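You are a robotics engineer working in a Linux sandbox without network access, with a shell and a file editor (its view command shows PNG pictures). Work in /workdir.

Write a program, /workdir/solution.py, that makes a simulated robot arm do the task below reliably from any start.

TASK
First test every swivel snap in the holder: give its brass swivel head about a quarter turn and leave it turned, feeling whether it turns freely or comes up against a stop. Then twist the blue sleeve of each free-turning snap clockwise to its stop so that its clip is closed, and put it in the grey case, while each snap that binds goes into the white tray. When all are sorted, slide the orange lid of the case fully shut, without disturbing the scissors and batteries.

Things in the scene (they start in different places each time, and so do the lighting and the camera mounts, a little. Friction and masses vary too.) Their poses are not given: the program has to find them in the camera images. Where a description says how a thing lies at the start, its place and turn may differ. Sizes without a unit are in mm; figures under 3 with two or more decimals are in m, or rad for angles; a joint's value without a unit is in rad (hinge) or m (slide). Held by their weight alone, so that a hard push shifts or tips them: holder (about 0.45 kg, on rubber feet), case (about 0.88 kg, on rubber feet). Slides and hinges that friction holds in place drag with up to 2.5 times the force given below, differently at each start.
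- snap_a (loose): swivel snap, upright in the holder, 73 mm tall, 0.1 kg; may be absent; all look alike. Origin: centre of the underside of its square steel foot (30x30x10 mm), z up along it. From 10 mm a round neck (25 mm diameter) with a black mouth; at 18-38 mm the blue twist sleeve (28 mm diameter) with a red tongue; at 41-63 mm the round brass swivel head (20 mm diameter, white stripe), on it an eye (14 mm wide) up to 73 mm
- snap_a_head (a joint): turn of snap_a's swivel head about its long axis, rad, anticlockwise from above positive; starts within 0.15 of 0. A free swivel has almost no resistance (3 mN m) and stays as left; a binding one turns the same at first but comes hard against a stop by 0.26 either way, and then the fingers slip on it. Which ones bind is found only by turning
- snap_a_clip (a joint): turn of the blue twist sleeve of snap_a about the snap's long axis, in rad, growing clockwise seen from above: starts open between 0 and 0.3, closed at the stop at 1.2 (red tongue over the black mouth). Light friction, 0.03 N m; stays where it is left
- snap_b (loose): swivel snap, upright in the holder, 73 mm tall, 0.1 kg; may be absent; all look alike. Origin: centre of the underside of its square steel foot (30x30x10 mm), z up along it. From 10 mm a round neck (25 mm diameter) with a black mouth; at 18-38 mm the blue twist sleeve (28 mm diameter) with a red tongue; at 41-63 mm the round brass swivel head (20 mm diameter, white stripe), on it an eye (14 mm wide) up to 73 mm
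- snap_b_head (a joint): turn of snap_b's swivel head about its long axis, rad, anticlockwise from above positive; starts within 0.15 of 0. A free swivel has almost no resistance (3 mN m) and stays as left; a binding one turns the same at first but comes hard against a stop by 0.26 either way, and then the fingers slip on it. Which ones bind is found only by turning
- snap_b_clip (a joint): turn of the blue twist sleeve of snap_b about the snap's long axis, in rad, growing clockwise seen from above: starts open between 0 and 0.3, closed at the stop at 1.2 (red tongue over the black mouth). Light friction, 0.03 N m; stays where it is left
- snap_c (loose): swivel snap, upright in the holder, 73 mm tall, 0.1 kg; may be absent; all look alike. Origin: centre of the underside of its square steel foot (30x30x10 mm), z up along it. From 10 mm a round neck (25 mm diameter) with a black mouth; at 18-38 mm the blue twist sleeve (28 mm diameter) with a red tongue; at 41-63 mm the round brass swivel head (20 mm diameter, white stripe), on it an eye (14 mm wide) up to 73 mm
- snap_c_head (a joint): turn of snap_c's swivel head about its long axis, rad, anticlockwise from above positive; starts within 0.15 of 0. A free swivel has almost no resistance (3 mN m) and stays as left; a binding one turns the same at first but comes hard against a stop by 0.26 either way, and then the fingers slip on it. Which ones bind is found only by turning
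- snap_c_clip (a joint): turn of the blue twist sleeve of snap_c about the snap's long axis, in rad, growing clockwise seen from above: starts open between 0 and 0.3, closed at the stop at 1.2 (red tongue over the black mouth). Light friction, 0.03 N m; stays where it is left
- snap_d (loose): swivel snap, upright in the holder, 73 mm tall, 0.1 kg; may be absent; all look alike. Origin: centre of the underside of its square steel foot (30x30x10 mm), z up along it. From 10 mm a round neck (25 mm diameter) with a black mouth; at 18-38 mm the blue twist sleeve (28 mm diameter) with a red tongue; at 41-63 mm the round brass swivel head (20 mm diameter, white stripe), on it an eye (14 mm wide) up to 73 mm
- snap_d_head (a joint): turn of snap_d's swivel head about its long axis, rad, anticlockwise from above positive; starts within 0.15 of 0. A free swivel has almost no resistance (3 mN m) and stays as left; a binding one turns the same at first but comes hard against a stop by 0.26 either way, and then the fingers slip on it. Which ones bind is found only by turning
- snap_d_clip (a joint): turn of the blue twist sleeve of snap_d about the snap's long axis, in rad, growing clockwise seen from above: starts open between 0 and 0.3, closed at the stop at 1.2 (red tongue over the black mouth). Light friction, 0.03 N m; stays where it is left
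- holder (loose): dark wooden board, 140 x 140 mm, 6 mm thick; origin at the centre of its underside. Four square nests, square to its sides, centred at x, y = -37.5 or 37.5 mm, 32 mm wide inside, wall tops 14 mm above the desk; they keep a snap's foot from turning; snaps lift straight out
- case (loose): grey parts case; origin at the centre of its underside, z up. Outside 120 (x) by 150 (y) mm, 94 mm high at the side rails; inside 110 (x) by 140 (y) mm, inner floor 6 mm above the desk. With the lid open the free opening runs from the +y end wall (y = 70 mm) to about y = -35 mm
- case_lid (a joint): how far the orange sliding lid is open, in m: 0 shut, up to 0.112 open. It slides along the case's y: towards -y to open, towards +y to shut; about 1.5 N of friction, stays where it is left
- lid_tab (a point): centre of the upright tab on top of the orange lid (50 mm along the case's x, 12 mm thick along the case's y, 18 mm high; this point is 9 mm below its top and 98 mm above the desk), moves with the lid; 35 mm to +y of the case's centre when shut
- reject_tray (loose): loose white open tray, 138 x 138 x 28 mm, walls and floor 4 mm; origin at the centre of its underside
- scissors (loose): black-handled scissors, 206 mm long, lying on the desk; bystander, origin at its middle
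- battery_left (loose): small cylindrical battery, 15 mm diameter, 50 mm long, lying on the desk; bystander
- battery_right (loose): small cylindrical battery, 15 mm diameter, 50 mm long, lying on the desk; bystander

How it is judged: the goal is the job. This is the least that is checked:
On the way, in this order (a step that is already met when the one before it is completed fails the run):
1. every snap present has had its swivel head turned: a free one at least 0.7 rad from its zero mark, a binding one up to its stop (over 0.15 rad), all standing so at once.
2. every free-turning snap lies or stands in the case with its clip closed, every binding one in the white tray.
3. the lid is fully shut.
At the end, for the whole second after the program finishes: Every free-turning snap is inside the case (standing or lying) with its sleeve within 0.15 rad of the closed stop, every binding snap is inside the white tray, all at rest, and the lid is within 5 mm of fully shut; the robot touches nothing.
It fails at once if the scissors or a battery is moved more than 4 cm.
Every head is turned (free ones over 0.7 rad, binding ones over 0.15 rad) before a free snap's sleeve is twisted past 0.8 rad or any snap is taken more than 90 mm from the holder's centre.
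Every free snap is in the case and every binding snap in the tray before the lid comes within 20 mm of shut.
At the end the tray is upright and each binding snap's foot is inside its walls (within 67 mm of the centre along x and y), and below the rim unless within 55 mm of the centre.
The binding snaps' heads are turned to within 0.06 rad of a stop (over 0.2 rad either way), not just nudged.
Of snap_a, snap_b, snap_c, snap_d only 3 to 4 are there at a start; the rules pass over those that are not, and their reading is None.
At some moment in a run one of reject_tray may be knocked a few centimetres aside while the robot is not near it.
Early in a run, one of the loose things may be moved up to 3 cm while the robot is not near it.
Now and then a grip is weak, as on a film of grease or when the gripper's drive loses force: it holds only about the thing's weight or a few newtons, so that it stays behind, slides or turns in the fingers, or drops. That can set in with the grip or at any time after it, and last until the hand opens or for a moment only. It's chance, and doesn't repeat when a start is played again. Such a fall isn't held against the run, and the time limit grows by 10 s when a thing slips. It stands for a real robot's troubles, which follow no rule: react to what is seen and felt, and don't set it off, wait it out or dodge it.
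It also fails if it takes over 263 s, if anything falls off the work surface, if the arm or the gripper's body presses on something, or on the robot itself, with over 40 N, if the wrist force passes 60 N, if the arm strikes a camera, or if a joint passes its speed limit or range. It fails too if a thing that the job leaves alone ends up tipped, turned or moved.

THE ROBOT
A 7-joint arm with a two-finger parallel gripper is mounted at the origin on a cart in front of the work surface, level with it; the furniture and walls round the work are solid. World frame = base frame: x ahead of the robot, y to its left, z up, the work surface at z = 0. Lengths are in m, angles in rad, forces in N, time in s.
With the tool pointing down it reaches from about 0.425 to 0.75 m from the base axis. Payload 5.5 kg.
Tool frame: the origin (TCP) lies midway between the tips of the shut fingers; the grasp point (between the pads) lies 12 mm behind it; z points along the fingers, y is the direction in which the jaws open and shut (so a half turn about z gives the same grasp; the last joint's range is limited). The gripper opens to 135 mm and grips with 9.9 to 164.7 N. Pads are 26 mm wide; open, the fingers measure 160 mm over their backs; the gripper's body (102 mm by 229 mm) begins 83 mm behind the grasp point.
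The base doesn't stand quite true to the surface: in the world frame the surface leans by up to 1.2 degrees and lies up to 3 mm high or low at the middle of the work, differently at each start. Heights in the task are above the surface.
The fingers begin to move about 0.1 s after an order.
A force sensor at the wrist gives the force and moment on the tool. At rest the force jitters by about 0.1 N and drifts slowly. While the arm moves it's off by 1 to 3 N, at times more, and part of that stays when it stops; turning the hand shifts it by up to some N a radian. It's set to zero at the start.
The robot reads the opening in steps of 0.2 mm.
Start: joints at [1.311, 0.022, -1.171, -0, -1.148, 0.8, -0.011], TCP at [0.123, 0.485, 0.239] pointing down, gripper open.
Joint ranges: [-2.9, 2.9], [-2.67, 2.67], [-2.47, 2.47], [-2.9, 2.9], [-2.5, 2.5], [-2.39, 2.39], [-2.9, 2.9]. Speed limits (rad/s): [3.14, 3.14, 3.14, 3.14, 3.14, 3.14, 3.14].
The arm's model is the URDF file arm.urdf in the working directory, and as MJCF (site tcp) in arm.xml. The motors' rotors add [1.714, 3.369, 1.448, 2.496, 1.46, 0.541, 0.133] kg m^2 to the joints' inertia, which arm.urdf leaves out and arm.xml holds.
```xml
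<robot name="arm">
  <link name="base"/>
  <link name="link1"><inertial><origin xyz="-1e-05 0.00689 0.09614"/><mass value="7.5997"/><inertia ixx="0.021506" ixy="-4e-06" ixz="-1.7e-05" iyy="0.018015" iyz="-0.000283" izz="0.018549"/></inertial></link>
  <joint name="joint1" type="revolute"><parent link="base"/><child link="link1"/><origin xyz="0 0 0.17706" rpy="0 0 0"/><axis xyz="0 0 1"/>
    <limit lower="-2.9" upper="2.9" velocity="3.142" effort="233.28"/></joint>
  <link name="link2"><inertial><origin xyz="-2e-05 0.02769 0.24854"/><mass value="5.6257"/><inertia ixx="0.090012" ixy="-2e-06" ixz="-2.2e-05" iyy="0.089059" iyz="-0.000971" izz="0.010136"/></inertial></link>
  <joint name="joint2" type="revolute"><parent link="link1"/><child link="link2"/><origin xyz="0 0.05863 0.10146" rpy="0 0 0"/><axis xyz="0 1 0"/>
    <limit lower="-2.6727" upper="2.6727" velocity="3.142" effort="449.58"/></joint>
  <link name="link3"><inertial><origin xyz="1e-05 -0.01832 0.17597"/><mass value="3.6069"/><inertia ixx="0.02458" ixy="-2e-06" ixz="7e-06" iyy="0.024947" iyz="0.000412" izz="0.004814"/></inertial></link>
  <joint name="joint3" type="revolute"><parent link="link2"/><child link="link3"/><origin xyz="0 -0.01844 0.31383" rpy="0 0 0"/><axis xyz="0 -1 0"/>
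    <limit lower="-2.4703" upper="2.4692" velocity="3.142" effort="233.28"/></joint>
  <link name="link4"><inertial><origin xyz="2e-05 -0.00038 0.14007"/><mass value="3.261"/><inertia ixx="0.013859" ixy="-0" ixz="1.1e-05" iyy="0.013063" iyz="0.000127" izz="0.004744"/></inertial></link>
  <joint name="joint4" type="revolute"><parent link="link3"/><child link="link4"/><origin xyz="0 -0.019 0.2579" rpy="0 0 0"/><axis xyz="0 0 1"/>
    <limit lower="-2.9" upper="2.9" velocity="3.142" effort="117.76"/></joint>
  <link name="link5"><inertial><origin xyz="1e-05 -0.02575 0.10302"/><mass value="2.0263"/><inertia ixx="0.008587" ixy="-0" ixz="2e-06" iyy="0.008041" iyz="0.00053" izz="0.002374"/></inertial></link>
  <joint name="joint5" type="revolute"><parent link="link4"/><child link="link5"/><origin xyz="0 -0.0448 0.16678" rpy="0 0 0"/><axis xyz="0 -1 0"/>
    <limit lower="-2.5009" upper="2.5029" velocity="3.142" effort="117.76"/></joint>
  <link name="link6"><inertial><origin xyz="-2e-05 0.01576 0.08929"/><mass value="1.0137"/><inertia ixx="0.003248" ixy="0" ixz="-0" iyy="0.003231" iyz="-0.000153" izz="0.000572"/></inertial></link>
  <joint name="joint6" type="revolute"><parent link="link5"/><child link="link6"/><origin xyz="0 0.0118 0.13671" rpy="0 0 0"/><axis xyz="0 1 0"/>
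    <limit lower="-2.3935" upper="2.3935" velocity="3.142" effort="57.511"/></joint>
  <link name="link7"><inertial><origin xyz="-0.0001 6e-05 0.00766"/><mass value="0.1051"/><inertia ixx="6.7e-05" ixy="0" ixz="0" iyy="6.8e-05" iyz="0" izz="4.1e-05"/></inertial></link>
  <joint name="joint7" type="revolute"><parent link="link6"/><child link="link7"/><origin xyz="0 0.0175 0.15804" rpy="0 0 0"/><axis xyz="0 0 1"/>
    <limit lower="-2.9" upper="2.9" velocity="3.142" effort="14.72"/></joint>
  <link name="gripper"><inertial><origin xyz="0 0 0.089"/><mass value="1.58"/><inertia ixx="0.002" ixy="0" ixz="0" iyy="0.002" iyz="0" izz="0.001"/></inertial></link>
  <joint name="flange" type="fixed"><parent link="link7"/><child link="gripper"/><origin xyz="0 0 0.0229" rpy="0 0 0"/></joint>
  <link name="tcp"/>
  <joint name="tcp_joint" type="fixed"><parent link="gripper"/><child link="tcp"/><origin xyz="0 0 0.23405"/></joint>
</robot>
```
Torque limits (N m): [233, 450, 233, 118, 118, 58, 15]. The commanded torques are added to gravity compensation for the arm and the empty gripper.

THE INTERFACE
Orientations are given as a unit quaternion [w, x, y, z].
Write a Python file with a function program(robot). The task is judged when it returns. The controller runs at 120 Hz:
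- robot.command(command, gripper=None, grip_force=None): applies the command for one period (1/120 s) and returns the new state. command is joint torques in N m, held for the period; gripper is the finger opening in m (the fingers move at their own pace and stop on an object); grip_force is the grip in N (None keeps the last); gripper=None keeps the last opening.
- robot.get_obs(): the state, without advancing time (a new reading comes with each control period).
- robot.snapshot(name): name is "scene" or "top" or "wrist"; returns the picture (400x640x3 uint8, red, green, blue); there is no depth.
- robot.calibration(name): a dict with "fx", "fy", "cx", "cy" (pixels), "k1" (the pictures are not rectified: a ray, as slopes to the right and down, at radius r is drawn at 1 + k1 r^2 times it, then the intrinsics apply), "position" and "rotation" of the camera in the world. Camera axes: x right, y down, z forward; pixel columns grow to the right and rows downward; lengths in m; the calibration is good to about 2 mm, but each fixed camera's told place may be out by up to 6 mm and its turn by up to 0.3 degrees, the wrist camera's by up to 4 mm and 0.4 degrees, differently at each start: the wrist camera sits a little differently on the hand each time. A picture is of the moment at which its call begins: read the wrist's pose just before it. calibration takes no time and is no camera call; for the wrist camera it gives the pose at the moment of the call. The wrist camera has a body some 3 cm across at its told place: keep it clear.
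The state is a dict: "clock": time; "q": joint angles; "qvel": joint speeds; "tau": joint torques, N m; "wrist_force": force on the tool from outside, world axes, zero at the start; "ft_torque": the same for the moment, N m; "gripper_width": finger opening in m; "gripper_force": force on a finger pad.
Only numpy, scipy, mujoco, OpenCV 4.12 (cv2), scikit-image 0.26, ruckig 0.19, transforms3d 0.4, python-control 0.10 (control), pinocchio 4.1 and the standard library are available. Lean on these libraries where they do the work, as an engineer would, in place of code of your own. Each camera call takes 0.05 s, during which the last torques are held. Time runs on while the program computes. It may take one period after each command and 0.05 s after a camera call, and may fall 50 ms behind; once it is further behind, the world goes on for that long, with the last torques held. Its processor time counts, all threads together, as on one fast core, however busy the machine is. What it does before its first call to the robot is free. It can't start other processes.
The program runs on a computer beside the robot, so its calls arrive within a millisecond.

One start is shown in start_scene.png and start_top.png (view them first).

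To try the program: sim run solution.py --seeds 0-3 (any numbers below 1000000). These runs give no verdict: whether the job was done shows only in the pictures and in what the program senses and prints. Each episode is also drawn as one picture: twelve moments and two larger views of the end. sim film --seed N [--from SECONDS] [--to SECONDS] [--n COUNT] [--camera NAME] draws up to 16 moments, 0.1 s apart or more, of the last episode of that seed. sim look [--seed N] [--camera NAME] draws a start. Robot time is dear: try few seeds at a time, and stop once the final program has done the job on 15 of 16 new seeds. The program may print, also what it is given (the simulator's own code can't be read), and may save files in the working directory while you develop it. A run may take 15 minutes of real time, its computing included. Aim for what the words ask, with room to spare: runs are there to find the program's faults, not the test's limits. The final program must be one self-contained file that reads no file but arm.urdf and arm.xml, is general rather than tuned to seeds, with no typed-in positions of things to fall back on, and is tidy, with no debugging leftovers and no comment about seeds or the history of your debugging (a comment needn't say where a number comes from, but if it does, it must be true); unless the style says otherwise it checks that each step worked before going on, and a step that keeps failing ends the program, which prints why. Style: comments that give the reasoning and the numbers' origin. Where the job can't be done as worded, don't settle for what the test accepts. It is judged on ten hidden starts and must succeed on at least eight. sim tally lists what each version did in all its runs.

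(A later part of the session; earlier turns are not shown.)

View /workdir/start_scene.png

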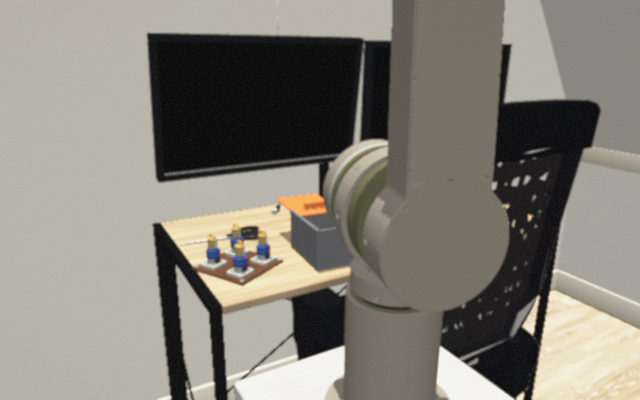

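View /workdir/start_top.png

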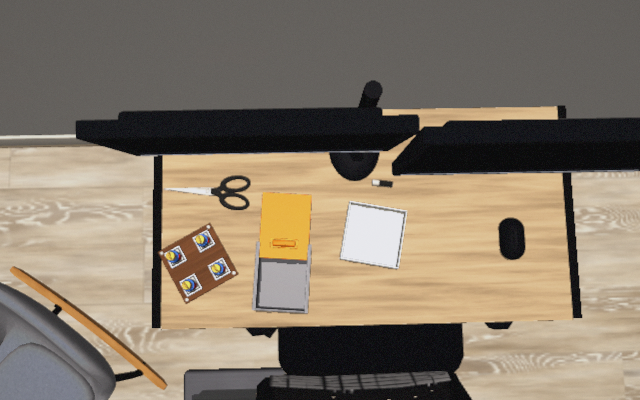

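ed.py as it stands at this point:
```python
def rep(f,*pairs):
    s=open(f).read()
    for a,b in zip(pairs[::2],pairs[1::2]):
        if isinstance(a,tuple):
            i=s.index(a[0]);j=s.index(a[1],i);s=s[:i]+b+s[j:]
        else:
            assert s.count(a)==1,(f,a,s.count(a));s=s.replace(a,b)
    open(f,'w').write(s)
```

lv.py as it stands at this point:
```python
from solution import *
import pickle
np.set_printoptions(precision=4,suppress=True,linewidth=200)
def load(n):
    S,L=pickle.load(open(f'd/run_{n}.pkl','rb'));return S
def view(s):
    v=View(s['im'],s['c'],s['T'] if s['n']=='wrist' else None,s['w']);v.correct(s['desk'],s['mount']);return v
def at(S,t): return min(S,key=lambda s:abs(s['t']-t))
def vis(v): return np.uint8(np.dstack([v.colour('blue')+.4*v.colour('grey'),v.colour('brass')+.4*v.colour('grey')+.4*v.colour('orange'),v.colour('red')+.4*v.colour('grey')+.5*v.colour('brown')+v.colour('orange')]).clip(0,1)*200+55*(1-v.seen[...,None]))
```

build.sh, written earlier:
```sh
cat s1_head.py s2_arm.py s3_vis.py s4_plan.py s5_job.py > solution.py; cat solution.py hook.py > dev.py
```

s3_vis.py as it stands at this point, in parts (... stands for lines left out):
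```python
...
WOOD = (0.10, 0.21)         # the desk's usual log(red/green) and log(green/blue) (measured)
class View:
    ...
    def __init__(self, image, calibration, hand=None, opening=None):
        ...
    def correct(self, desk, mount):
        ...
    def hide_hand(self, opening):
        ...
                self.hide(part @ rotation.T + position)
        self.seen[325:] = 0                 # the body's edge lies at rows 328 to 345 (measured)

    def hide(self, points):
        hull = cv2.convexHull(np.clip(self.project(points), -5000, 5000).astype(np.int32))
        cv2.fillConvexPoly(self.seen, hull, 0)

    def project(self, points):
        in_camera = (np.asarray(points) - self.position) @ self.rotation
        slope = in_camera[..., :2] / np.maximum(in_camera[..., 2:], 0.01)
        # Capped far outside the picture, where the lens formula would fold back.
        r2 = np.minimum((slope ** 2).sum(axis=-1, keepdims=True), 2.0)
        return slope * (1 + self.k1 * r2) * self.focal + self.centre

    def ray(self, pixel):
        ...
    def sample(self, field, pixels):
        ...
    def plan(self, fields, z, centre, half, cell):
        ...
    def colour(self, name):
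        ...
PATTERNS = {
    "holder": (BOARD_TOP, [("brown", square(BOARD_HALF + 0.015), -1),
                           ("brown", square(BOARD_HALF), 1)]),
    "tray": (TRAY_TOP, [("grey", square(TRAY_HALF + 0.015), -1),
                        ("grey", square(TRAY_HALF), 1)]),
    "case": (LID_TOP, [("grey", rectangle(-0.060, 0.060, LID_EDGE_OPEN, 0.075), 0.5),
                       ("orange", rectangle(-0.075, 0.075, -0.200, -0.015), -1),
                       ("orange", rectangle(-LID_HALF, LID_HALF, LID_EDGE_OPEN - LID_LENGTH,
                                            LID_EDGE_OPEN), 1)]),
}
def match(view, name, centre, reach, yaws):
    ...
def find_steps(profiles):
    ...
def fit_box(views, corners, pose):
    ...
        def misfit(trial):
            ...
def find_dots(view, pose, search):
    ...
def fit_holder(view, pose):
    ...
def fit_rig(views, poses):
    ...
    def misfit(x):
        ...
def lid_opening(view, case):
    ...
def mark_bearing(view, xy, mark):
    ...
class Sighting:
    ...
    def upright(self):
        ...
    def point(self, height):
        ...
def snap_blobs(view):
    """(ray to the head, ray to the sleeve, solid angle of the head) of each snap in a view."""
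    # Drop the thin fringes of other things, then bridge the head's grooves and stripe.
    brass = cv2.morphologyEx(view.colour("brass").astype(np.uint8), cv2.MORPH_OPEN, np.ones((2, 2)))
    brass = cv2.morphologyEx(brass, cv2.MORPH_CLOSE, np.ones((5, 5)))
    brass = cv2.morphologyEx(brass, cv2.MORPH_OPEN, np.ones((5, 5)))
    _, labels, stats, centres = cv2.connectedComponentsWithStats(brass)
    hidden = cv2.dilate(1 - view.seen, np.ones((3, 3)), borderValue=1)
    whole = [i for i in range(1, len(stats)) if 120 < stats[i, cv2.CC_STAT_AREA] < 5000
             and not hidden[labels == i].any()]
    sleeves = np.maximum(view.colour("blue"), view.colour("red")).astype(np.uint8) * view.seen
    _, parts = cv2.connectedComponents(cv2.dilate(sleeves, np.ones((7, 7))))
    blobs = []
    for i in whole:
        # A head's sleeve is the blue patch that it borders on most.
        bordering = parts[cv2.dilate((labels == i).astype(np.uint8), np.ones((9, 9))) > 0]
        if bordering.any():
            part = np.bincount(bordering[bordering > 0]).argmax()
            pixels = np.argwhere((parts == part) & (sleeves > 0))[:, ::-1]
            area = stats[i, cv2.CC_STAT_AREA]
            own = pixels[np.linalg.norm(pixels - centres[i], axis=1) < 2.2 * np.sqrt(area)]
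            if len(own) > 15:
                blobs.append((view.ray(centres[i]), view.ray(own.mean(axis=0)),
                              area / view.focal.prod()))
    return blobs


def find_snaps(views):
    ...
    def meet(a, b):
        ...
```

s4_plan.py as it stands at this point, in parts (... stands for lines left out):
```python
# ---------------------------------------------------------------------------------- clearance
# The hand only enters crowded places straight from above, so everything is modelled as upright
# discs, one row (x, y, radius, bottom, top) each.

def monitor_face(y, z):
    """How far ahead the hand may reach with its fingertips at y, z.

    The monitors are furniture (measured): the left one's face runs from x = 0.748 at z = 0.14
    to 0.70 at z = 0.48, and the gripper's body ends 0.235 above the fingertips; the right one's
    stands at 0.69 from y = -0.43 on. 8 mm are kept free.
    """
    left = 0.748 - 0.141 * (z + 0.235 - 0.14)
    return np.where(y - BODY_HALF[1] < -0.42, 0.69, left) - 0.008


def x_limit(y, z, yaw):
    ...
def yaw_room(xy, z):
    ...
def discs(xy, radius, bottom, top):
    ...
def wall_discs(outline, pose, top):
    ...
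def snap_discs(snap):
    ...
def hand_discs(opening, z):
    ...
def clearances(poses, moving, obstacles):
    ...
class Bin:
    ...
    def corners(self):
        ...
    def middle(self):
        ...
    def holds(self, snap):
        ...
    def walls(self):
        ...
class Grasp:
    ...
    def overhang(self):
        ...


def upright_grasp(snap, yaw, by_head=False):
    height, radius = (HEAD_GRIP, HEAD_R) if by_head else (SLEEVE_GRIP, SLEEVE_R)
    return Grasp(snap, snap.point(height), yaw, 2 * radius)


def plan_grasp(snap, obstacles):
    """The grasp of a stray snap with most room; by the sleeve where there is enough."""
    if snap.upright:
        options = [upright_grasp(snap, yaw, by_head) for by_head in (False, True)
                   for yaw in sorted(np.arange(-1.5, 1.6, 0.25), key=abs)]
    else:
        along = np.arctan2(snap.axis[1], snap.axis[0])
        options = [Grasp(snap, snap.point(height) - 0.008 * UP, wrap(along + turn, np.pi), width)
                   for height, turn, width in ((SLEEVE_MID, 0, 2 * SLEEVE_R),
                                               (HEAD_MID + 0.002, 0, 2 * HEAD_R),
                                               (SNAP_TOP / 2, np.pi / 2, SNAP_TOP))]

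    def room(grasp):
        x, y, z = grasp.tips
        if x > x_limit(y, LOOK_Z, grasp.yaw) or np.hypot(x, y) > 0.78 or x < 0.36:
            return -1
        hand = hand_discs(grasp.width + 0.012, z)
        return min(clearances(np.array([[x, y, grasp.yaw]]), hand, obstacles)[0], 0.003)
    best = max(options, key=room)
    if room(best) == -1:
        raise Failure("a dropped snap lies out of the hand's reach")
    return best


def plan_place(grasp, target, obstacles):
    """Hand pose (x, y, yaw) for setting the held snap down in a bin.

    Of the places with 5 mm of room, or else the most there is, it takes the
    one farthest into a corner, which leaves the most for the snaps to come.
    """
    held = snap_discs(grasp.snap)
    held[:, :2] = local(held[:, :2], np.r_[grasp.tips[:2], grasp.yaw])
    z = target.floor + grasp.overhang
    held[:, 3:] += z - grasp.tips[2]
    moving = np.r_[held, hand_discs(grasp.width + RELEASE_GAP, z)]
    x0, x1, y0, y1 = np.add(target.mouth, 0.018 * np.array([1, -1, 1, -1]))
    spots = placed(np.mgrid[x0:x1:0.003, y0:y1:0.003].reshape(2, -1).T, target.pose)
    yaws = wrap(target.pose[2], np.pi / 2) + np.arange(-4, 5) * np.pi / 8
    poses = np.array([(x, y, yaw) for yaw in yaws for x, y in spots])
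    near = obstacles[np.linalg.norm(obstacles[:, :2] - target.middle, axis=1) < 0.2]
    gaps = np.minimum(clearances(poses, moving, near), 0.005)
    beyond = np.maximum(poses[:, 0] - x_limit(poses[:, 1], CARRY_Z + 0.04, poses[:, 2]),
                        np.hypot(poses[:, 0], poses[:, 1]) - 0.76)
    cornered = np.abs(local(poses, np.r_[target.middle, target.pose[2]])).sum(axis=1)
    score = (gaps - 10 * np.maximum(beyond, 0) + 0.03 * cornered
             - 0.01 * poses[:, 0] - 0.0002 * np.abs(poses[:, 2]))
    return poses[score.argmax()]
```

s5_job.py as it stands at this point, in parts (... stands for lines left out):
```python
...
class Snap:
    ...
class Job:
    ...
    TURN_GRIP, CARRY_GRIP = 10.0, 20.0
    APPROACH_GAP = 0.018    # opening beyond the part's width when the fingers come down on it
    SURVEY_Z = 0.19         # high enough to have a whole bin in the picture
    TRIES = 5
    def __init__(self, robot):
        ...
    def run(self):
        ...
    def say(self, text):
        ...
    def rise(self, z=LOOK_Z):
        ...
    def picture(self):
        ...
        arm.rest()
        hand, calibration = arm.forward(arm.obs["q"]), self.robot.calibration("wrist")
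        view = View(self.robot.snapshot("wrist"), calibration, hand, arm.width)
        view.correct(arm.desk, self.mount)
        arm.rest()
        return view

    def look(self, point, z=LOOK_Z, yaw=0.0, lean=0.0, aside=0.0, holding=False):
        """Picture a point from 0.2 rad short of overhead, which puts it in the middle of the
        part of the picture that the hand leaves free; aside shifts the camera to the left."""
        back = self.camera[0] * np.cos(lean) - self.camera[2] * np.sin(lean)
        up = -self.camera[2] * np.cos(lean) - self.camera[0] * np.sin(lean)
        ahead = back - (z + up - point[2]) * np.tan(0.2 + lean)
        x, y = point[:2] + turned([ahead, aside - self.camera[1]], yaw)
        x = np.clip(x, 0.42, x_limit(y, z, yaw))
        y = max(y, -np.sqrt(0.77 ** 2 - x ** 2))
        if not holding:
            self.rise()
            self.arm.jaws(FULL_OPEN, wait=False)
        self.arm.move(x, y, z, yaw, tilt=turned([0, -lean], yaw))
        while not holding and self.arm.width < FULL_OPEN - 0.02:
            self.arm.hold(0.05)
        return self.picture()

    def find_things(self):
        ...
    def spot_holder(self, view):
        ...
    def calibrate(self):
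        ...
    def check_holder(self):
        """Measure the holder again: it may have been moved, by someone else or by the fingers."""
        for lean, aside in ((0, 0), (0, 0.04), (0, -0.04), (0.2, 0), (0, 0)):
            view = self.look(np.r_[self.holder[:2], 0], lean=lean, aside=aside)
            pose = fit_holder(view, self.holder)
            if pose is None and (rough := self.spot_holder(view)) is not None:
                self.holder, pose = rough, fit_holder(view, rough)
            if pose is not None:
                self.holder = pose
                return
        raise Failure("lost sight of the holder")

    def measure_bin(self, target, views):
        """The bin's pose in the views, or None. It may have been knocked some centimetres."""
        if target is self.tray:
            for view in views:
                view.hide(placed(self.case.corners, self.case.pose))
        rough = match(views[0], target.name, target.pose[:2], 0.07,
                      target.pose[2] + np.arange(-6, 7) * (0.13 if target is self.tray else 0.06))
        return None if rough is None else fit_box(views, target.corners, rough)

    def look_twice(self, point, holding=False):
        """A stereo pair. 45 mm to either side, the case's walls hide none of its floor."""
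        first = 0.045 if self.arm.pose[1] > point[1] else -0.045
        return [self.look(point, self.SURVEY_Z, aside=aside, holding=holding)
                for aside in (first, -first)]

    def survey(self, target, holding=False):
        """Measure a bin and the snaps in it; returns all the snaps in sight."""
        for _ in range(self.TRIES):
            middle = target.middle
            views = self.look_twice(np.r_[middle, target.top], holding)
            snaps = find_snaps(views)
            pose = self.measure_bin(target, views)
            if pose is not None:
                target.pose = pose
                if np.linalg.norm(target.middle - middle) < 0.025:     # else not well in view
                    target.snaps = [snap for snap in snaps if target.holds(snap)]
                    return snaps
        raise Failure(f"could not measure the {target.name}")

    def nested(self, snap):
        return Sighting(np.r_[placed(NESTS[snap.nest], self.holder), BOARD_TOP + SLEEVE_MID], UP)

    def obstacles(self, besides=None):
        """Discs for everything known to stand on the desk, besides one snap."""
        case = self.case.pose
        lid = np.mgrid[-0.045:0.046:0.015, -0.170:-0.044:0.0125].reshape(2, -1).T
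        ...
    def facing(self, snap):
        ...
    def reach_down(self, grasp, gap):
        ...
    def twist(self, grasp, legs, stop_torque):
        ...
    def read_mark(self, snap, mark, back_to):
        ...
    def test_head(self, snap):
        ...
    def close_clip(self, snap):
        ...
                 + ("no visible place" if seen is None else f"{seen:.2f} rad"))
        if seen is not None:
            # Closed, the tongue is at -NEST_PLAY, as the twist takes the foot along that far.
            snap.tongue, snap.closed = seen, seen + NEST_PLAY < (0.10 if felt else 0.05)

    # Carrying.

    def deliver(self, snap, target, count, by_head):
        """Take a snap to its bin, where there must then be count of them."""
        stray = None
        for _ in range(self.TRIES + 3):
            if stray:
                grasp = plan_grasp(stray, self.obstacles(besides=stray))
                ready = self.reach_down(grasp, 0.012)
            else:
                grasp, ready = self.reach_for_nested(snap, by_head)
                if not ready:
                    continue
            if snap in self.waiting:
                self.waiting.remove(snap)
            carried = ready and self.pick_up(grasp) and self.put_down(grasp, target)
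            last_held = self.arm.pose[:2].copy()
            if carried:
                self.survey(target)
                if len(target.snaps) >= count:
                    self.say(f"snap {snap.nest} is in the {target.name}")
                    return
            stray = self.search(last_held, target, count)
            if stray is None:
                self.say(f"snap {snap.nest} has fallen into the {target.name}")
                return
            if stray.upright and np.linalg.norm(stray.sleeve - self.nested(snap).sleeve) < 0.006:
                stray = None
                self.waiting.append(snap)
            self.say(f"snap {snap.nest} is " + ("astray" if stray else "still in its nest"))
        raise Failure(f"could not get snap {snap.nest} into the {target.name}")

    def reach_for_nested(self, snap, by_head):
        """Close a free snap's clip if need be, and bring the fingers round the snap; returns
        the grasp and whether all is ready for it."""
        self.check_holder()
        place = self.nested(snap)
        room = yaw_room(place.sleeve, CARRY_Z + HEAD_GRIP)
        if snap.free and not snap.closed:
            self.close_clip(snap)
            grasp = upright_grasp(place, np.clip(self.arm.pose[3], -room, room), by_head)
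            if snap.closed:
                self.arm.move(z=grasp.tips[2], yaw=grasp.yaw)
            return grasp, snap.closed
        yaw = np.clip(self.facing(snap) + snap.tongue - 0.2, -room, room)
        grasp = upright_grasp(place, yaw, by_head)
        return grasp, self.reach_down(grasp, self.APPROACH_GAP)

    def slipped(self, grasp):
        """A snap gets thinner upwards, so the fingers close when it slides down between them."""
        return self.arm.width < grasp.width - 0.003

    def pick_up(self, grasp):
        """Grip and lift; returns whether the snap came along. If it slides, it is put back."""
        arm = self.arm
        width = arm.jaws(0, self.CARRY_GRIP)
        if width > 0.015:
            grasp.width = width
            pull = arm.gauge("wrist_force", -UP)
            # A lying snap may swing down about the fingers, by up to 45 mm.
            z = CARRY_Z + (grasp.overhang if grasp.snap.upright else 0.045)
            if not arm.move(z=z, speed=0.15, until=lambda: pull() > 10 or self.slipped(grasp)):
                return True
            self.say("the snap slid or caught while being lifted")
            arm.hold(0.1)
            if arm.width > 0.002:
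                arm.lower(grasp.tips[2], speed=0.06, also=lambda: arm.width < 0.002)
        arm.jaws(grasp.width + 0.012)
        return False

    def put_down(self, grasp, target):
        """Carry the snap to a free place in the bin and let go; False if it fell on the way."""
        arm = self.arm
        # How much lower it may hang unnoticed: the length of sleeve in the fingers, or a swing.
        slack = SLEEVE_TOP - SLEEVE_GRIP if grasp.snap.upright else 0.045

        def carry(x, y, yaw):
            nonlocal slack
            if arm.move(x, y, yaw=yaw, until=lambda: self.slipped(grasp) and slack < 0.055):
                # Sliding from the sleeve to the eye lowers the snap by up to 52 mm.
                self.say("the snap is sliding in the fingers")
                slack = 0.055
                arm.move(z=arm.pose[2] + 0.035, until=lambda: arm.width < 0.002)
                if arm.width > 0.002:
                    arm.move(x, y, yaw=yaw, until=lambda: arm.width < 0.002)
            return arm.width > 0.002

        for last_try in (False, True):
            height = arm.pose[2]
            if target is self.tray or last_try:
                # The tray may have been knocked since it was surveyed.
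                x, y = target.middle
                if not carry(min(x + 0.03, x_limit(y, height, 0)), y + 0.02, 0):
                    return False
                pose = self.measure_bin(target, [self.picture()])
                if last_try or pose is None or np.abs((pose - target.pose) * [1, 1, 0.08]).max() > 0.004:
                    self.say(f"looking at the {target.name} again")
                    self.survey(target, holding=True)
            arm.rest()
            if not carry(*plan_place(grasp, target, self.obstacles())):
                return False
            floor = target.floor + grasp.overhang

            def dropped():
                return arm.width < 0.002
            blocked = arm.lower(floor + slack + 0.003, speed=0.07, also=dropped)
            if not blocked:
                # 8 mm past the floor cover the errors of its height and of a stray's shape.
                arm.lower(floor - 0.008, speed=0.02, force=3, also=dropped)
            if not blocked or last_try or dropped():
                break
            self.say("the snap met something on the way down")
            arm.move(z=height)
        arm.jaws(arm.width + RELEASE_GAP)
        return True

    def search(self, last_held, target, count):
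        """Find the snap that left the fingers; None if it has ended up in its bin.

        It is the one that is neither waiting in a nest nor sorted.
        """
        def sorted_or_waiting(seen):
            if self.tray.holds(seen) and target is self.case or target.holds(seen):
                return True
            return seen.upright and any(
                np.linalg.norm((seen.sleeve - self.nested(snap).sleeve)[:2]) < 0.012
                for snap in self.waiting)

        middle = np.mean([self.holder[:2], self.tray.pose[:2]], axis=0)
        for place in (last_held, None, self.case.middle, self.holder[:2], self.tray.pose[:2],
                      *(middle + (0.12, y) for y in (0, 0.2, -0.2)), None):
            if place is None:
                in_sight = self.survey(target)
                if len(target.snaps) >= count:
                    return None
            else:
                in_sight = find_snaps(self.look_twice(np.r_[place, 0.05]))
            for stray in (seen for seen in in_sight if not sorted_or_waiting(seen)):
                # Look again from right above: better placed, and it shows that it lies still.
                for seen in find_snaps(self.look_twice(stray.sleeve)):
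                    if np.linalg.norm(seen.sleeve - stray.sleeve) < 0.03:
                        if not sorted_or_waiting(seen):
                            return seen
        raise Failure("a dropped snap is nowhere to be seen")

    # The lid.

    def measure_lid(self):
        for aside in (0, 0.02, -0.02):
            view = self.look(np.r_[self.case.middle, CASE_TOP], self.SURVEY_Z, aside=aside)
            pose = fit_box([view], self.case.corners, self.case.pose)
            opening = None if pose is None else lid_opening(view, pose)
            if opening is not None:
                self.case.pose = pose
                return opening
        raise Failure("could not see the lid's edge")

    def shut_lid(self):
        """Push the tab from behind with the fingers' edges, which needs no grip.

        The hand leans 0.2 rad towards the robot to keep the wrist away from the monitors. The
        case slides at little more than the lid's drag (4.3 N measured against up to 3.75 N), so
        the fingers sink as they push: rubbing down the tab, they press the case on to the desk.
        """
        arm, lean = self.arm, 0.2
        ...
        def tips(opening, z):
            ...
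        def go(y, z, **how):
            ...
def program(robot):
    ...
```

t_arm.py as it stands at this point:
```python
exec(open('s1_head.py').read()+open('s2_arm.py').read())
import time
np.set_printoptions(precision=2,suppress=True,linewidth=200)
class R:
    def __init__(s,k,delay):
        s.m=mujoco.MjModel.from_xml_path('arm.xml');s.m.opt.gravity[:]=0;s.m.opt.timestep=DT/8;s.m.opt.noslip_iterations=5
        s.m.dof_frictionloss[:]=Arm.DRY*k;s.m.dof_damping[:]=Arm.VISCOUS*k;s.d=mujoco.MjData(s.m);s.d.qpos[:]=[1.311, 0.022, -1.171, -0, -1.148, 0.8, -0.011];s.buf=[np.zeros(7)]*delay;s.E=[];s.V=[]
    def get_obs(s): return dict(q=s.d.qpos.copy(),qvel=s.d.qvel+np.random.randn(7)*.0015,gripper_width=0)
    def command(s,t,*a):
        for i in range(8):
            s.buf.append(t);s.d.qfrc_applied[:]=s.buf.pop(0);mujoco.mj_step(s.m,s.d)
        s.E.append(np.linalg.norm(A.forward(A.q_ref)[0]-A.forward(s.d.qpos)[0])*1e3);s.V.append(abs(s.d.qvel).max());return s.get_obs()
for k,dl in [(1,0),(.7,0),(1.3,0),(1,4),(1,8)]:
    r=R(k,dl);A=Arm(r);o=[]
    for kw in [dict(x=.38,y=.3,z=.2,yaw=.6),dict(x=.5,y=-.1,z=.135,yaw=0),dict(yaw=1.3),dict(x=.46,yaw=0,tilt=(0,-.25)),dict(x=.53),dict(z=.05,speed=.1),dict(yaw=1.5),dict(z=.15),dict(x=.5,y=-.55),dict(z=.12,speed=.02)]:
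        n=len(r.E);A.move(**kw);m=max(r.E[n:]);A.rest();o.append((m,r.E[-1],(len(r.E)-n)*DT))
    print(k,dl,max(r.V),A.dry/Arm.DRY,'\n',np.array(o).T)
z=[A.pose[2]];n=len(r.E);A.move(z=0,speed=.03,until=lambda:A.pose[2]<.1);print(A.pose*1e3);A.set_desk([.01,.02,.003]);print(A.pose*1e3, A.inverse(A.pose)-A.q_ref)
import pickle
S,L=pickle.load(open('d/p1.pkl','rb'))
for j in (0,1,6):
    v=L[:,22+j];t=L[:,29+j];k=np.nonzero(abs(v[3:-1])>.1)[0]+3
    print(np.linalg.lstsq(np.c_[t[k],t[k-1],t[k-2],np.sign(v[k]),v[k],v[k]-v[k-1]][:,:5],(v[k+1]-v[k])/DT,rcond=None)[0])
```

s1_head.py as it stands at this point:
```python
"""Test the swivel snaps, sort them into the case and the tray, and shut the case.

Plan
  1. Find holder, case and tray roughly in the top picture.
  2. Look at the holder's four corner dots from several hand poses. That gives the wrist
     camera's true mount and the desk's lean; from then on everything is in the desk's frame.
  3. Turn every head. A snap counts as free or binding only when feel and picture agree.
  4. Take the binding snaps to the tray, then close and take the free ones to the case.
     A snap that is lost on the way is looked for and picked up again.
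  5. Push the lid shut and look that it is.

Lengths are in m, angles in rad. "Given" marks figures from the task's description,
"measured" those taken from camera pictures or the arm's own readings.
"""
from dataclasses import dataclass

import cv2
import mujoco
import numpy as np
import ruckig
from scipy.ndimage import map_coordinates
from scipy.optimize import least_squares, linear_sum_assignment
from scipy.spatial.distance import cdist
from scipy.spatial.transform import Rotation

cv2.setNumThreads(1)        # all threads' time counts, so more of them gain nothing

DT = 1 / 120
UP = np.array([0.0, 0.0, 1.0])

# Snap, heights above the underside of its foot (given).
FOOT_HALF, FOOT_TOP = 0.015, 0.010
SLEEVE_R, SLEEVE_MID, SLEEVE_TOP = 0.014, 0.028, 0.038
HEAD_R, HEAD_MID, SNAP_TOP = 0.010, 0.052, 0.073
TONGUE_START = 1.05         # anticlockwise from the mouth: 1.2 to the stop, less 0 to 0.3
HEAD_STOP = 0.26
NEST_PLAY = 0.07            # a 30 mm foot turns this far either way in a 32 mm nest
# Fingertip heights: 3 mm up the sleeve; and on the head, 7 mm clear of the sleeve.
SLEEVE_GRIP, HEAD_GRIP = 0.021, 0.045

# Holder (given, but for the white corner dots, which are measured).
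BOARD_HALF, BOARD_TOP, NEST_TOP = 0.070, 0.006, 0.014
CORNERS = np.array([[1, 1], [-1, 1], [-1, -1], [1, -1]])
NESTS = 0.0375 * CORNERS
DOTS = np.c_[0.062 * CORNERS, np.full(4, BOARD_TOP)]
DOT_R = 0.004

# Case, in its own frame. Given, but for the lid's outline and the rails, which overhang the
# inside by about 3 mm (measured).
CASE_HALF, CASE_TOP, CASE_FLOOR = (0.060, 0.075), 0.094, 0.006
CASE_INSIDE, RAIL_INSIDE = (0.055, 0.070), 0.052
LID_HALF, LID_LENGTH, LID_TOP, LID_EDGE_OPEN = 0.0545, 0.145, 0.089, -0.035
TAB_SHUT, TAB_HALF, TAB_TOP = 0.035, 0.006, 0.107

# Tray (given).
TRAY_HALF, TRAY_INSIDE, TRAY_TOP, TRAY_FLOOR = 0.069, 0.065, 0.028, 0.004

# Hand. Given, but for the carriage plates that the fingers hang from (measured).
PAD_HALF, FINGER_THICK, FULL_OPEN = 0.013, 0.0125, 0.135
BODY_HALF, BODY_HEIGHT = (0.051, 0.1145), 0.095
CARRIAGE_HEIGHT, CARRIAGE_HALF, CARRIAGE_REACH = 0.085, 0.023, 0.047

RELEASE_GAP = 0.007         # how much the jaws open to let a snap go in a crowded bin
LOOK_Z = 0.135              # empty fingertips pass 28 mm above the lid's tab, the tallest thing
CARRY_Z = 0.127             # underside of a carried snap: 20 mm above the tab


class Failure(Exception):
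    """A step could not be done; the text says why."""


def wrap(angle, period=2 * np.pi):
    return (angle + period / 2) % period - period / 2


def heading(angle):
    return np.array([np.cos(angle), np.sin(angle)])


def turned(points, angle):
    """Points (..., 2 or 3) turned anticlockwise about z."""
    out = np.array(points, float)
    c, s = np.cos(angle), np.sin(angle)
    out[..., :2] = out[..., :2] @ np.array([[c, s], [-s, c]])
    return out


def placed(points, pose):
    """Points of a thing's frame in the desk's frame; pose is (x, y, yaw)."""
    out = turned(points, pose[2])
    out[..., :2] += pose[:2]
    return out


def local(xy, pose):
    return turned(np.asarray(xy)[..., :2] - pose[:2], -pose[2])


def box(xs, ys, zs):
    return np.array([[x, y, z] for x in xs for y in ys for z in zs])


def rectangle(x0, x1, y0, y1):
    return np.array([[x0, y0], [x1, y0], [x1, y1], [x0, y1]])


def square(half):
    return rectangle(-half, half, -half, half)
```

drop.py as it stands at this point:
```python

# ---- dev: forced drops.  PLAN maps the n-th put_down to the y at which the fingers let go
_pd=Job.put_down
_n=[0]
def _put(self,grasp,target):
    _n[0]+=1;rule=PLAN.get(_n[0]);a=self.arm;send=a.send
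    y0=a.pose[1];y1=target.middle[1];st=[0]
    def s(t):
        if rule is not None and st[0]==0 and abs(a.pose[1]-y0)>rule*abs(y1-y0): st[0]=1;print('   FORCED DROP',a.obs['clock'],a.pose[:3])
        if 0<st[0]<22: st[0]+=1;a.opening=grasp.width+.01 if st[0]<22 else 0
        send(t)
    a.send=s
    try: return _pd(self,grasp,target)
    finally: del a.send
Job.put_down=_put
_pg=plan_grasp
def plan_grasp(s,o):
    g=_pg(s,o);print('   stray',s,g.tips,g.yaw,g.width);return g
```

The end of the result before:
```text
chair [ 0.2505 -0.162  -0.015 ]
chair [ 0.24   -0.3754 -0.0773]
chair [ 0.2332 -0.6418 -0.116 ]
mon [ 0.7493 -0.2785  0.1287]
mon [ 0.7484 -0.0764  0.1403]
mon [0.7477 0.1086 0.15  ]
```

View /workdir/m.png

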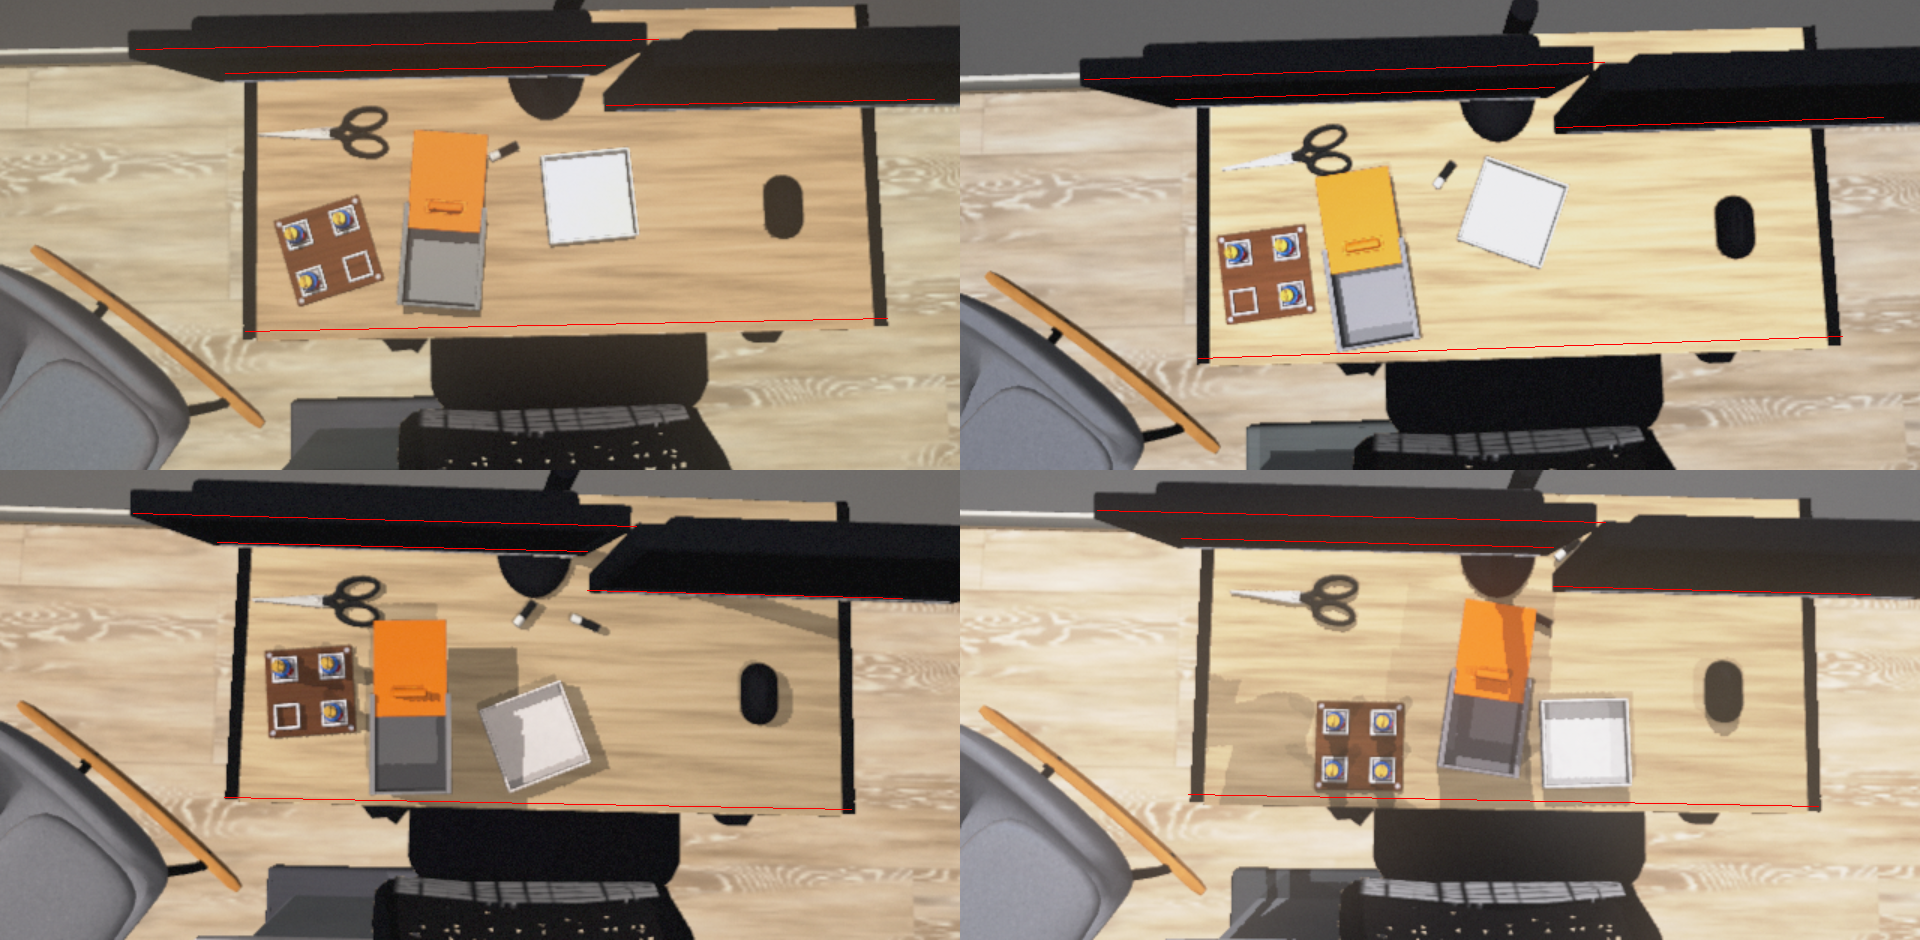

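```bash
cd /workdir; python3 - <<'E'
from ed import rep
rep('s3_vis.py',
('    brass = cv2.morphologyEx(view.colour("brass")','    _, labels, stats'),'''    brass = cv2.medianBlur(view.colour("brass").astype(np.uint8), 3)
    brass = cv2.morphologyEx(brass, cv2.MORPH_CLOSE,
                             cv2.getStructuringElement(cv2.MORPH_ELLIPSE, (11, 11)))
    brass = cv2.morphologyEx(brass, cv2.MORPH_OPEN, np.ones((5, 5)))
''',
'''            axis = UP
''','''            axis = UP
            if head[2] < 0.07:              # on desk or floor: better known than the stereo depth
                head[2] = 0.055 + BOARD_TOP / 2
''')
rep('s4_plan.py',
"x = 0.748 at z = 0.14\n    to 0.70 at","x = 0.743 at z = 0.14\n    to 0.695 at","stands at 0.69 from","stands at 0.685 from","left = 0.748","left = 0.743","-0.42, 0.69, left","-0.42, 0.685, left",
'''def plan_grasp(snap, obstacles):
    """The grasp of a stray snap with most room; by the sleeve where there is enough."""''','''def plan_grasp(snap, obstacles, misses):
    """The grasp of a stray snap with most room, by the sleeve where there is enough; after
    misses, the next best ones in turn."""''',
('    best = max(options, key=room)','def plan_place'),'''    ranked = sorted((grasp for grasp in options if room(grasp) > -1), key=room, reverse=True)
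    if not ranked:
        raise Failure("a dropped snap lies out of the hand's reach")
    return ranked[misses % len(ranked)]


''',
("    beyond = np.maximum(poses","    return poses[score"),'''    # Out of bounds: near a monitor, beyond the arm's reach, or where a tray that overhangs the
    # desk's front edge (x = 0.365, measured) might tip.
    x, y, yaw = poses.T
    beyond = np.max([0 * x, x - x_limit(y, CARRY_Z + 0.04, yaw), np.hypot(x, y) - 0.76, 0.40 - x],
                    axis=0)
    cornered = np.abs(local(poses, np.r_[target.middle, target.pose[2]])).sum(axis=1)
    # Room counts first; the small terms only choose among places that have enough.
    score = gaps - 10 * beyond + 0.03 * cornered - 0.01 * np.abs(x - 0.48) - 0.0002 * np.abs(yaw)
''')
rep('s5_job.py',
('    def measure_bin','    def nested'),'''    def measure_bin(self, target, views):
        """The bin's pose in the views, or None. It may have been knocked some centimetres."""
        if target is self.tray:             # the case is as grey as the tray
            views = [view.without(placed(self.case.corners, self.case.pose)) for view in views]
        rough = match(views[0], target.name, target.pose[:2], 0.09,
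                      target.pose[2] + np.arange(-6, 7) * (0.13 if target is self.tray else 0.06))
        return None if rough is None else fit_box(views, target.corners, rough)

    def look_twice(self, point, baseline=(0, 0.045), holding=False):
        """A stereo pair. From 45 mm to either side, the case's walls hide none of its floor."""
        shifts = [np.r_[baseline, 0], -np.r_[baseline, 0]]
        shifts.sort(key=lambda shift: np.linalg.norm((point + shift - self.arm.pose[:3])[:2]))
        return [self.look(point + shift, self.SURVEY_Z, holding=holding) for shift in shifts]

    def survey(self, target, holding=False):
        """Measure a bin and the snaps in it; returns the views."""
        aim = target.middle
        for instead in ((-0.06, 0), (0, -0.06), (0, 0.06), (0.06, 0), (0, 0)):
            views = self.look_twice(np.r_[aim, target.top], holding=holding)
            pose = self.measure_bin(target, views)
            if pose is None:
                aim = target.middle + instead
                continue
            target.pose = pose
            if np.linalg.norm(target.middle - aim) < 0.025:
                target.snaps = [snap for snap in find_snaps(views) if target.holds(snap)]
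                return views
            aim = target.middle             # it has moved: look from right above it
        raise Failure(f"could not measure the {target.name}")

''',
"lean=0.0, aside=0.0, holding","lean=0.0, holding","that the hand leaves free; aside shifts the camera to the left.","that the hand leaves free.","[ahead, aside - self.camera[1]]","[ahead, -self.camera[1]]",
"self.look(np.r_[self.holder[:2], 0], lean=lean, aside=aside)","self.look(np.r_[self.holder[:2] + (0, aside), 0], lean=lean)",
"self.look(np.r_[self.case.middle, CASE_TOP], self.SURVEY_Z, aside=aside)","self.look(np.r_[self.case.middle + (0, aside), CASE_TOP], self.SURVEY_Z)",
"self.survey(target, holding=True)","self.survey(target, holding=True)",
('    def deliver','    def reach_for_nested'),'''    def deliver(self, snap, target, count, by_head):
        """Take a snap to its bin, where there must then be count of them."""
        stray, misses = None, 0
        for _ in range(self.TRIES + 3):
            if stray:
                grasp = plan_grasp(stray, self.obstacles(besides=stray), misses)
                ready = self.reach_down(grasp, 0.012)
                misses = 0 if ready else misses + 1
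            else:
                grasp, ready = self.reach_for_nested(snap, by_head)
                if not ready:
                    continue
                self.waiting.remove(snap)
            if ready and self.pick_up(grasp):
                self.put_down(grasp, target)
            stray = self.search(target, count)
            if stray is None:
                self.say(f"snap {snap.nest} is in the {target.name}")
                return
            off_nest = np.linalg.norm((stray.sleeve - self.nested(snap).sleeve)[:2])
            if stray.upright and off_nest < 0.005:
                stray = None
                self.waiting.append(snap)
            self.say(f"snap {snap.nest} is " + ("astray" if stray else "still in its nest"))
        raise Failure(f"could not get snap {snap.nest} into the {target.name}")

''',
('    def put_down','    # The lid.'),'''    def put_down(self, grasp, target):
        """Carry the snap to a free place in the bin and let go, unless it falls on the way."""
        arm = self.arm
        # How much lower it may hang unnoticed: the length of sleeve in the fingers, or a swing.
        slack = SLEEVE_TOP - SLEEVE_GRIP if grasp.snap.upright else 0.045
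        sliding = False

        def carry(x, y, yaw):
            """Returns whether the snap is still held. At 0.2 m/s a lost one does not fly far."""
            nonlocal slack, sliding
            if not sliding and arm.move(x, y, yaw=yaw, speed=0.2,
                                        until=lambda: self.slipped(grasp)):
                # Sliding from the sleeve to the eye lowers the snap by up to 52 mm.
                self.say("the snap is sliding in the fingers")
                slack, sliding = SNAP_TOP - SLEEVE_GRIP, True
                arm.move(z=arm.pose[2] + 0.035, until=self.empty)
            if sliding and not self.empty():
                arm.move(x, y, yaw=yaw, speed=0.2, until=self.empty)
            return not self.empty()

        for last_try in (False, True):
            if target is self.tray and not last_try:
                # The tray may have been knocked since it was surveyed. This spot puts it in
                # the picture, ahead of the fingers.
                x, y = target.middle + (0.03, 0.02)
                if not carry(min(x, x_limit(y, self.SURVEY_Z, 0)), y, 0):
                    return
                pose = self.measure_bin(target, [self.picture()])
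                moved = pose is None or np.abs(placed(target.corners, pose)
                                               - placed(target.corners, target.pose)).max() > 0.004
                if moved:
                    self.say("the tray seems to have moved")
                    self.survey(target, holding=True)
            arm.rest()
            if not carry(*plan_place(grasp, target, self.obstacles())):
                return
            floor = target.floor + grasp.overhang
            blocked = arm.lower(floor + slack + 0.003, speed=0.07, also=self.empty)
            if not blocked:
                # 8 mm past the floor cover the errors of its height and of a stray's shape.
                arm.lower(floor - 0.008, speed=0.02, force=3, also=self.empty)
            if not blocked or last_try or self.empty():
                break
            self.say("the snap met something on the way down")
            arm.move(z=self.SURVEY_Z, speed=0.15)
            self.survey(target, holding=True)
        arm.jaws(arm.width + RELEASE_GAP)

    def search(self, target, count):
        """Find the snap that left the fingers; None if it is in its bin, which then has count.

        Otherwise it is the one that is neither waiting in a nest nor sorted.
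        """
        def accounted_for(seen):
            return target.holds(seen) or self.tray.holds(seen) or seen.upright and any(
                np.linalg.norm((seen.sleeve - self.nested(snap).sleeve)[:2]) < 0.012
                for snap in self.waiting)

        def leads(views):
            """Places of heads that show in a view but belong to no known snap."""
            known = [*map(self.nested, self.waiting), *self.case.snaps, *self.tray.snaps]
            for view in views:
                for ray, _, _ in snap_blobs(view):
                    if all(np.linalg.norm(np.cross(snap.point(HEAD_MID) - view.position, ray))
                           > 0.012 for snap in known):
                        yield view.position + ray * (0.035 - view.position[2]) / ray[2]

        holder, tray = self.holder[:2], self.tray.pose[:2]
        places = [None, self.arm.pose[:2].copy(), self.case.middle, holder, tray,
                  *((0.62, y) for y in np.linspace(holder[1], tray[1], 3)), None]
        followed = []
        for place in places:
            if place is None:
                views = self.survey(target)
                if len(target.snaps) >= count:
                    return None
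            else:
                views = self.look_twice(np.r_[place, 0.035])
            for lead in leads(views):
                if any(np.linalg.norm(lead - old) < 0.03 for old in followed):
                    continue
                followed.append(lead)
                # Beside a wall of the case, only a baseline along that wall shows it twice.
                for baseline in ((0, 0.045), (0.04, 0)):
                    for seen in find_snaps(self.look_twice(lead, baseline)):
                        if not accounted_for(seen):
                            return seen
        raise Failure("a dropped snap is nowhere to be seen")

''',
'''    def pick_up(self''','''    def empty(self):
        return self.arm.width < 0.002

    def pick_up(self''',
'''            if arm.width > 0.002:
                arm.lower(grasp.tips[2], speed=0.06, also=lambda: arm.width < 0.002)''','''            if not self.empty():
                arm.lower(grasp.tips[2], speed=0.06, also=self.empty)''')
rep('s3_vis.py',"    def project(self",'''    def without(self, points):
        """A copy of the view with the points' hull masked."""
        other = copy(self)
        other.seen = self.seen.copy()
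        other.hide(points)
        return other

    def project(self''')
rep('s1_head.py',"from dataclasses","from copy import copy\nfrom dataclasses")
rep('drop.py',"def plan_grasp(s,o):\n    g=_pg(s,o)","def plan_grasp(s,o,m):\n    g=_pg(s,o,m)",
"if 0<st[0]<22: st[0]+=1;a.opening=grasp.width+.01 if st[0]<22 else 0","if 0<st[0]<22: st[0]+=1;a.opening=grasp.width+.002 if st[0]<16 else 0")
E
sh build.sh; python3 - <<'E'
from lv import *
for n,ts in (('022692',[(50.2,51.2),(54.3,55.2),(69.4,70.3)]),('512941',[(42.1,43.1)]),('022366',[(43.8,44.7),(62.9,63.8),(88.4,89.3)]),('736180',[(64.4,65.3),(95,95.9)])):
    S=load(n)
    for p in ts: print(n,p,[(s.sleeve,s.axis.round(2)) for s in find_snaps([view(at(S,t)) for t in p])])
E
time sim run dev.py --seeds 1,2,6,20
```

```text
022692 (50.2, 51.2) [(array([ 0.4202, -0.1777,  0.031 ]), array([0., 0., 1.])), (array([ 0.4971, -0.1772,  0.031 ]), array([0., 0., 1.])), (array([ 0.503 , -0.3184,  0.0274]), array([ 0.45, -0.88, -0.14]))]
022692 (54.3, 55.2) [(array([ 0.4207, -0.1763,  0.031 ]), array([0., 0., 1.])), (array([ 0.4968, -0.1783,  0.031 ]), array([0., 0., 1.])), (array([ 0.5029, -0.3195,  0.0274]), array([ 0.46, -0.85, -0.26]))]
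022692 (69.4, 70.3) [(array([ 0.4206, -0.1793,  0.031 ]), array([0., 0., 1.])), (array([ 0.4969, -0.1776,  0.031 ]), array([0., 0., 1.])), (array([ 0.5031, -0.3187,  0.0276]), array([ 0.45, -0.88, -0.17]))]
512941 (42.1, 43.1) [(array([ 0.6261, -0.2841,  0.0164]), array([ 0.91, -0.39, -0.13]))]
022366 (43.8, 44.7) [(array([ 0.4545, -0.1542,  0.0201]), array([-0.95,  0.32, -0.01]))]
022366 (62.9, 63.8) [(array([ 0.3844, -0.3517,  0.024 ]), array([-0.34, -0.92, -0.19]))]
022366 (88.4, 89.3) [(array([ 0.4852, -0.0947,  0.031 ]), array([0., 0., 1.])), (array([ 0.5809, -0.0383,  0.031 ]), array([0., 0., 1.]))]
736180 (64.4, 65.3) [(array([ 0.4327, -0.5326,  0.031 ]), array([0., 0., 1.])), (array([ 0.4647, -0.5851,  0.031 ]), array([0., 0., 1.]))]
736180 (95, 95.9) [(array([ 0.4618, -0.3242,  0.031 ]), array([0., 0., 1.])), (array([ 0.5081, -0.3175,  0.031 ]), array([0., 0., 1.]))]
seed 1: ran (76.13 s, 0.78 s of it while the program computed)
  peaks (forces smoothed over 0.04 s; joint_speed as a share of its limit): {'wrist_N': 7.04, 'joint_speed': 0.53}
  printed:
       7.6 s  snaps in nests [0, 1, 2]
      13.5 s  snap 0: a stop felt, stripe at 0.34 rad
      21.8 s  snap 1: no stop felt, stripe at 1.66 rad
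      30.6 s  snap 2: no stop felt, stripe at 1.56 rad
      43.4 s  the tray seems to have moved
      74.7 s  giving up: a dropped snap is nowhere to be seen
    holder [ 0.4644 -0.0988  0.2032] case [ 0.49  -0.322  1.5  ] tray [ 0.4391 -0.5746 -0.2384] desk [-0.0036  0.0143  0.0097] mount [ 0.001   0.0026 -0.      0.0015  0.0011 -0.0016] fr [1.06 1.15 1.07 1.02 1.07 1.06 1.05]
    d/run_965098.pkl
seed 2: ran (120.56 s, 1.12 s of it while the program computed)
  peaks (forces smoothed over 0.04 s; joint_speed as a share of its limit): {'wrist_N': 9.75, 'joint_speed': 0.6}
  printed:
       7.5 s  snaps in nests [0, 1, 2, 3]
      15.4 s  snap 0: no stop felt, stripe at 1.57 rad
      24.2 s  snap 1: no stop felt, stripe at 1.51 rad
      31.1 s  snap 2: a stop felt, stripe at 0.34 rad
      38.1 s  snap 3: a stop felt, stripe at 0.34 rad
      49.8 s  the tray seems to have moved
      60.4 s  snap 2 is in the tray
      75.6 s  snap 3 is in the tray
      85.0 s  snap 0: a stop felt, tongue at -0.03 rad
      93.8 s  snap 0 is in the case
     101.5 s  snap 1: a stop felt, tongue at -0.03 rad
     110.4 s  snap 1 is in the case
     111.3 s  the lid is 104.3 mm open
     119.2 s  the lid is 0.7 mm open
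     119.2 s  done
    holder [ 0.5157 -0.0516 -0.4053] case [ 0.4752 -0.2688  1.6268] tray [ 0.5441 -0.484   0.0758] desk [ 0.0144 -0.0016  0.003 ] mount [ 0.0013 -0.0003 -0.0014  0.0038 -0.0026 -0.0021] fr [1.06 1.04 1.07 1.04 1.2  1.03 1.05]
    d/run_794426.pkl
seed 6: ran (95.96 s, 1.27 s of it while the program computed)
  peaks (forces smoothed over 0.04 s; joint_speed as a share of its limit): {'wrist_N': 9.48, 'joint_speed': 0.55}
  printed:
       7.7 s  snaps in nests [0, 1, 3]
      13.0 s  snap 0: a stop felt, stripe at 0.29 rad
      21.2 s  snap 1: no stop felt, stripe at 1.66 rad
      29.9 s  snap 3: no stop felt, stripe at 1.63 rad
      50.8 s  snap 0 is in the tray
      60.9 s  snap 1: a stop felt, tongue at -0.08 rad
      69.7 s  snap 1 is in the case
      77.4 s  snap 3: a stop felt, tongue at -0.08 rad
      85.8 s  snap 3 is in the case
      86.7 s  the lid is 104.8 mm open
      94.5 s  the lid is 1.0 mm open
      94.5 s  done
    holder [ 0.5242 -0.1381  0.1045] case [ 0.4594 -0.3167  1.6808] tray [ 0.4786 -0.4929 -0.5286] desk [0.0025 0.0129 0.0129] mount [-0.0012 -0.0006  0.0016  0.004  -0.0006  0.0016] fr [1.06 1.05 1.07 1.05 1.14 1.03 1.05]
    d/run_125156.pkl
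seed 20: ran (116.32 s, 1.45 s of it while the program computed)
  peaks (forces smoothed over 0.04 s; joint_speed as a share of its limit): {'wrist_N': 9.22, 'joint_speed': 0.62}
  printed:
       7.7 s  snaps in nests [0, 1, 2, 3]
      13.1 s  snap 0: a stop felt, stripe at 0.37 rad
      21.6 s  snap 1: no stop felt, stripe at 1.53 rad
      28.6 s  snap 2: a stop felt, stripe at 0.33 rad
      37.0 s  snap 3: no stop felt, stripe at 1.63 rad
      55.5 s  snap 0 is in the tray
      70.7 s  snap 2 is in the tray
      80.8 s  snap 1: a stop felt, tongue at -0.07 rad
      89.8 s  snap 1 is in the case
      97.4 s  snap 3: no stop felt, tongue at -0.04 rad
     105.9 s  snap 3 is in the case
     106.9 s  the lid is 109.9 mm open
     114.9 s  the lid is 0.3 mm open
     114.9 s  done
    holder [ 0.5019 -0.1333 -0.2148] case [ 0.4631 -0.3521  1.5115] tray [ 0.4844 -0.5152 -0.2399] desk [-0.0144 -0.0121 -0.0079] mount [-0.0032  0.0003 -0.0001  0.0101 -0.0004 -0.0007] fr [1.06 1.04 1.08 1.05 1.3  1.03 1.05]
    d/run_652000.pkl
seed 1 drawn, picture: /workdir/pics/film_13_1.png
seed 2 drawn, picture: /workdir/pics/film_13_2.png
seed 6 drawn, picture: /workdir/pics/film_13_6.png
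seed 20 drawn, picture: /workdir/pics/film_13_20.png
4 run

real	5m11.202s
user	0m0.032s
sys	0m0.021s
```

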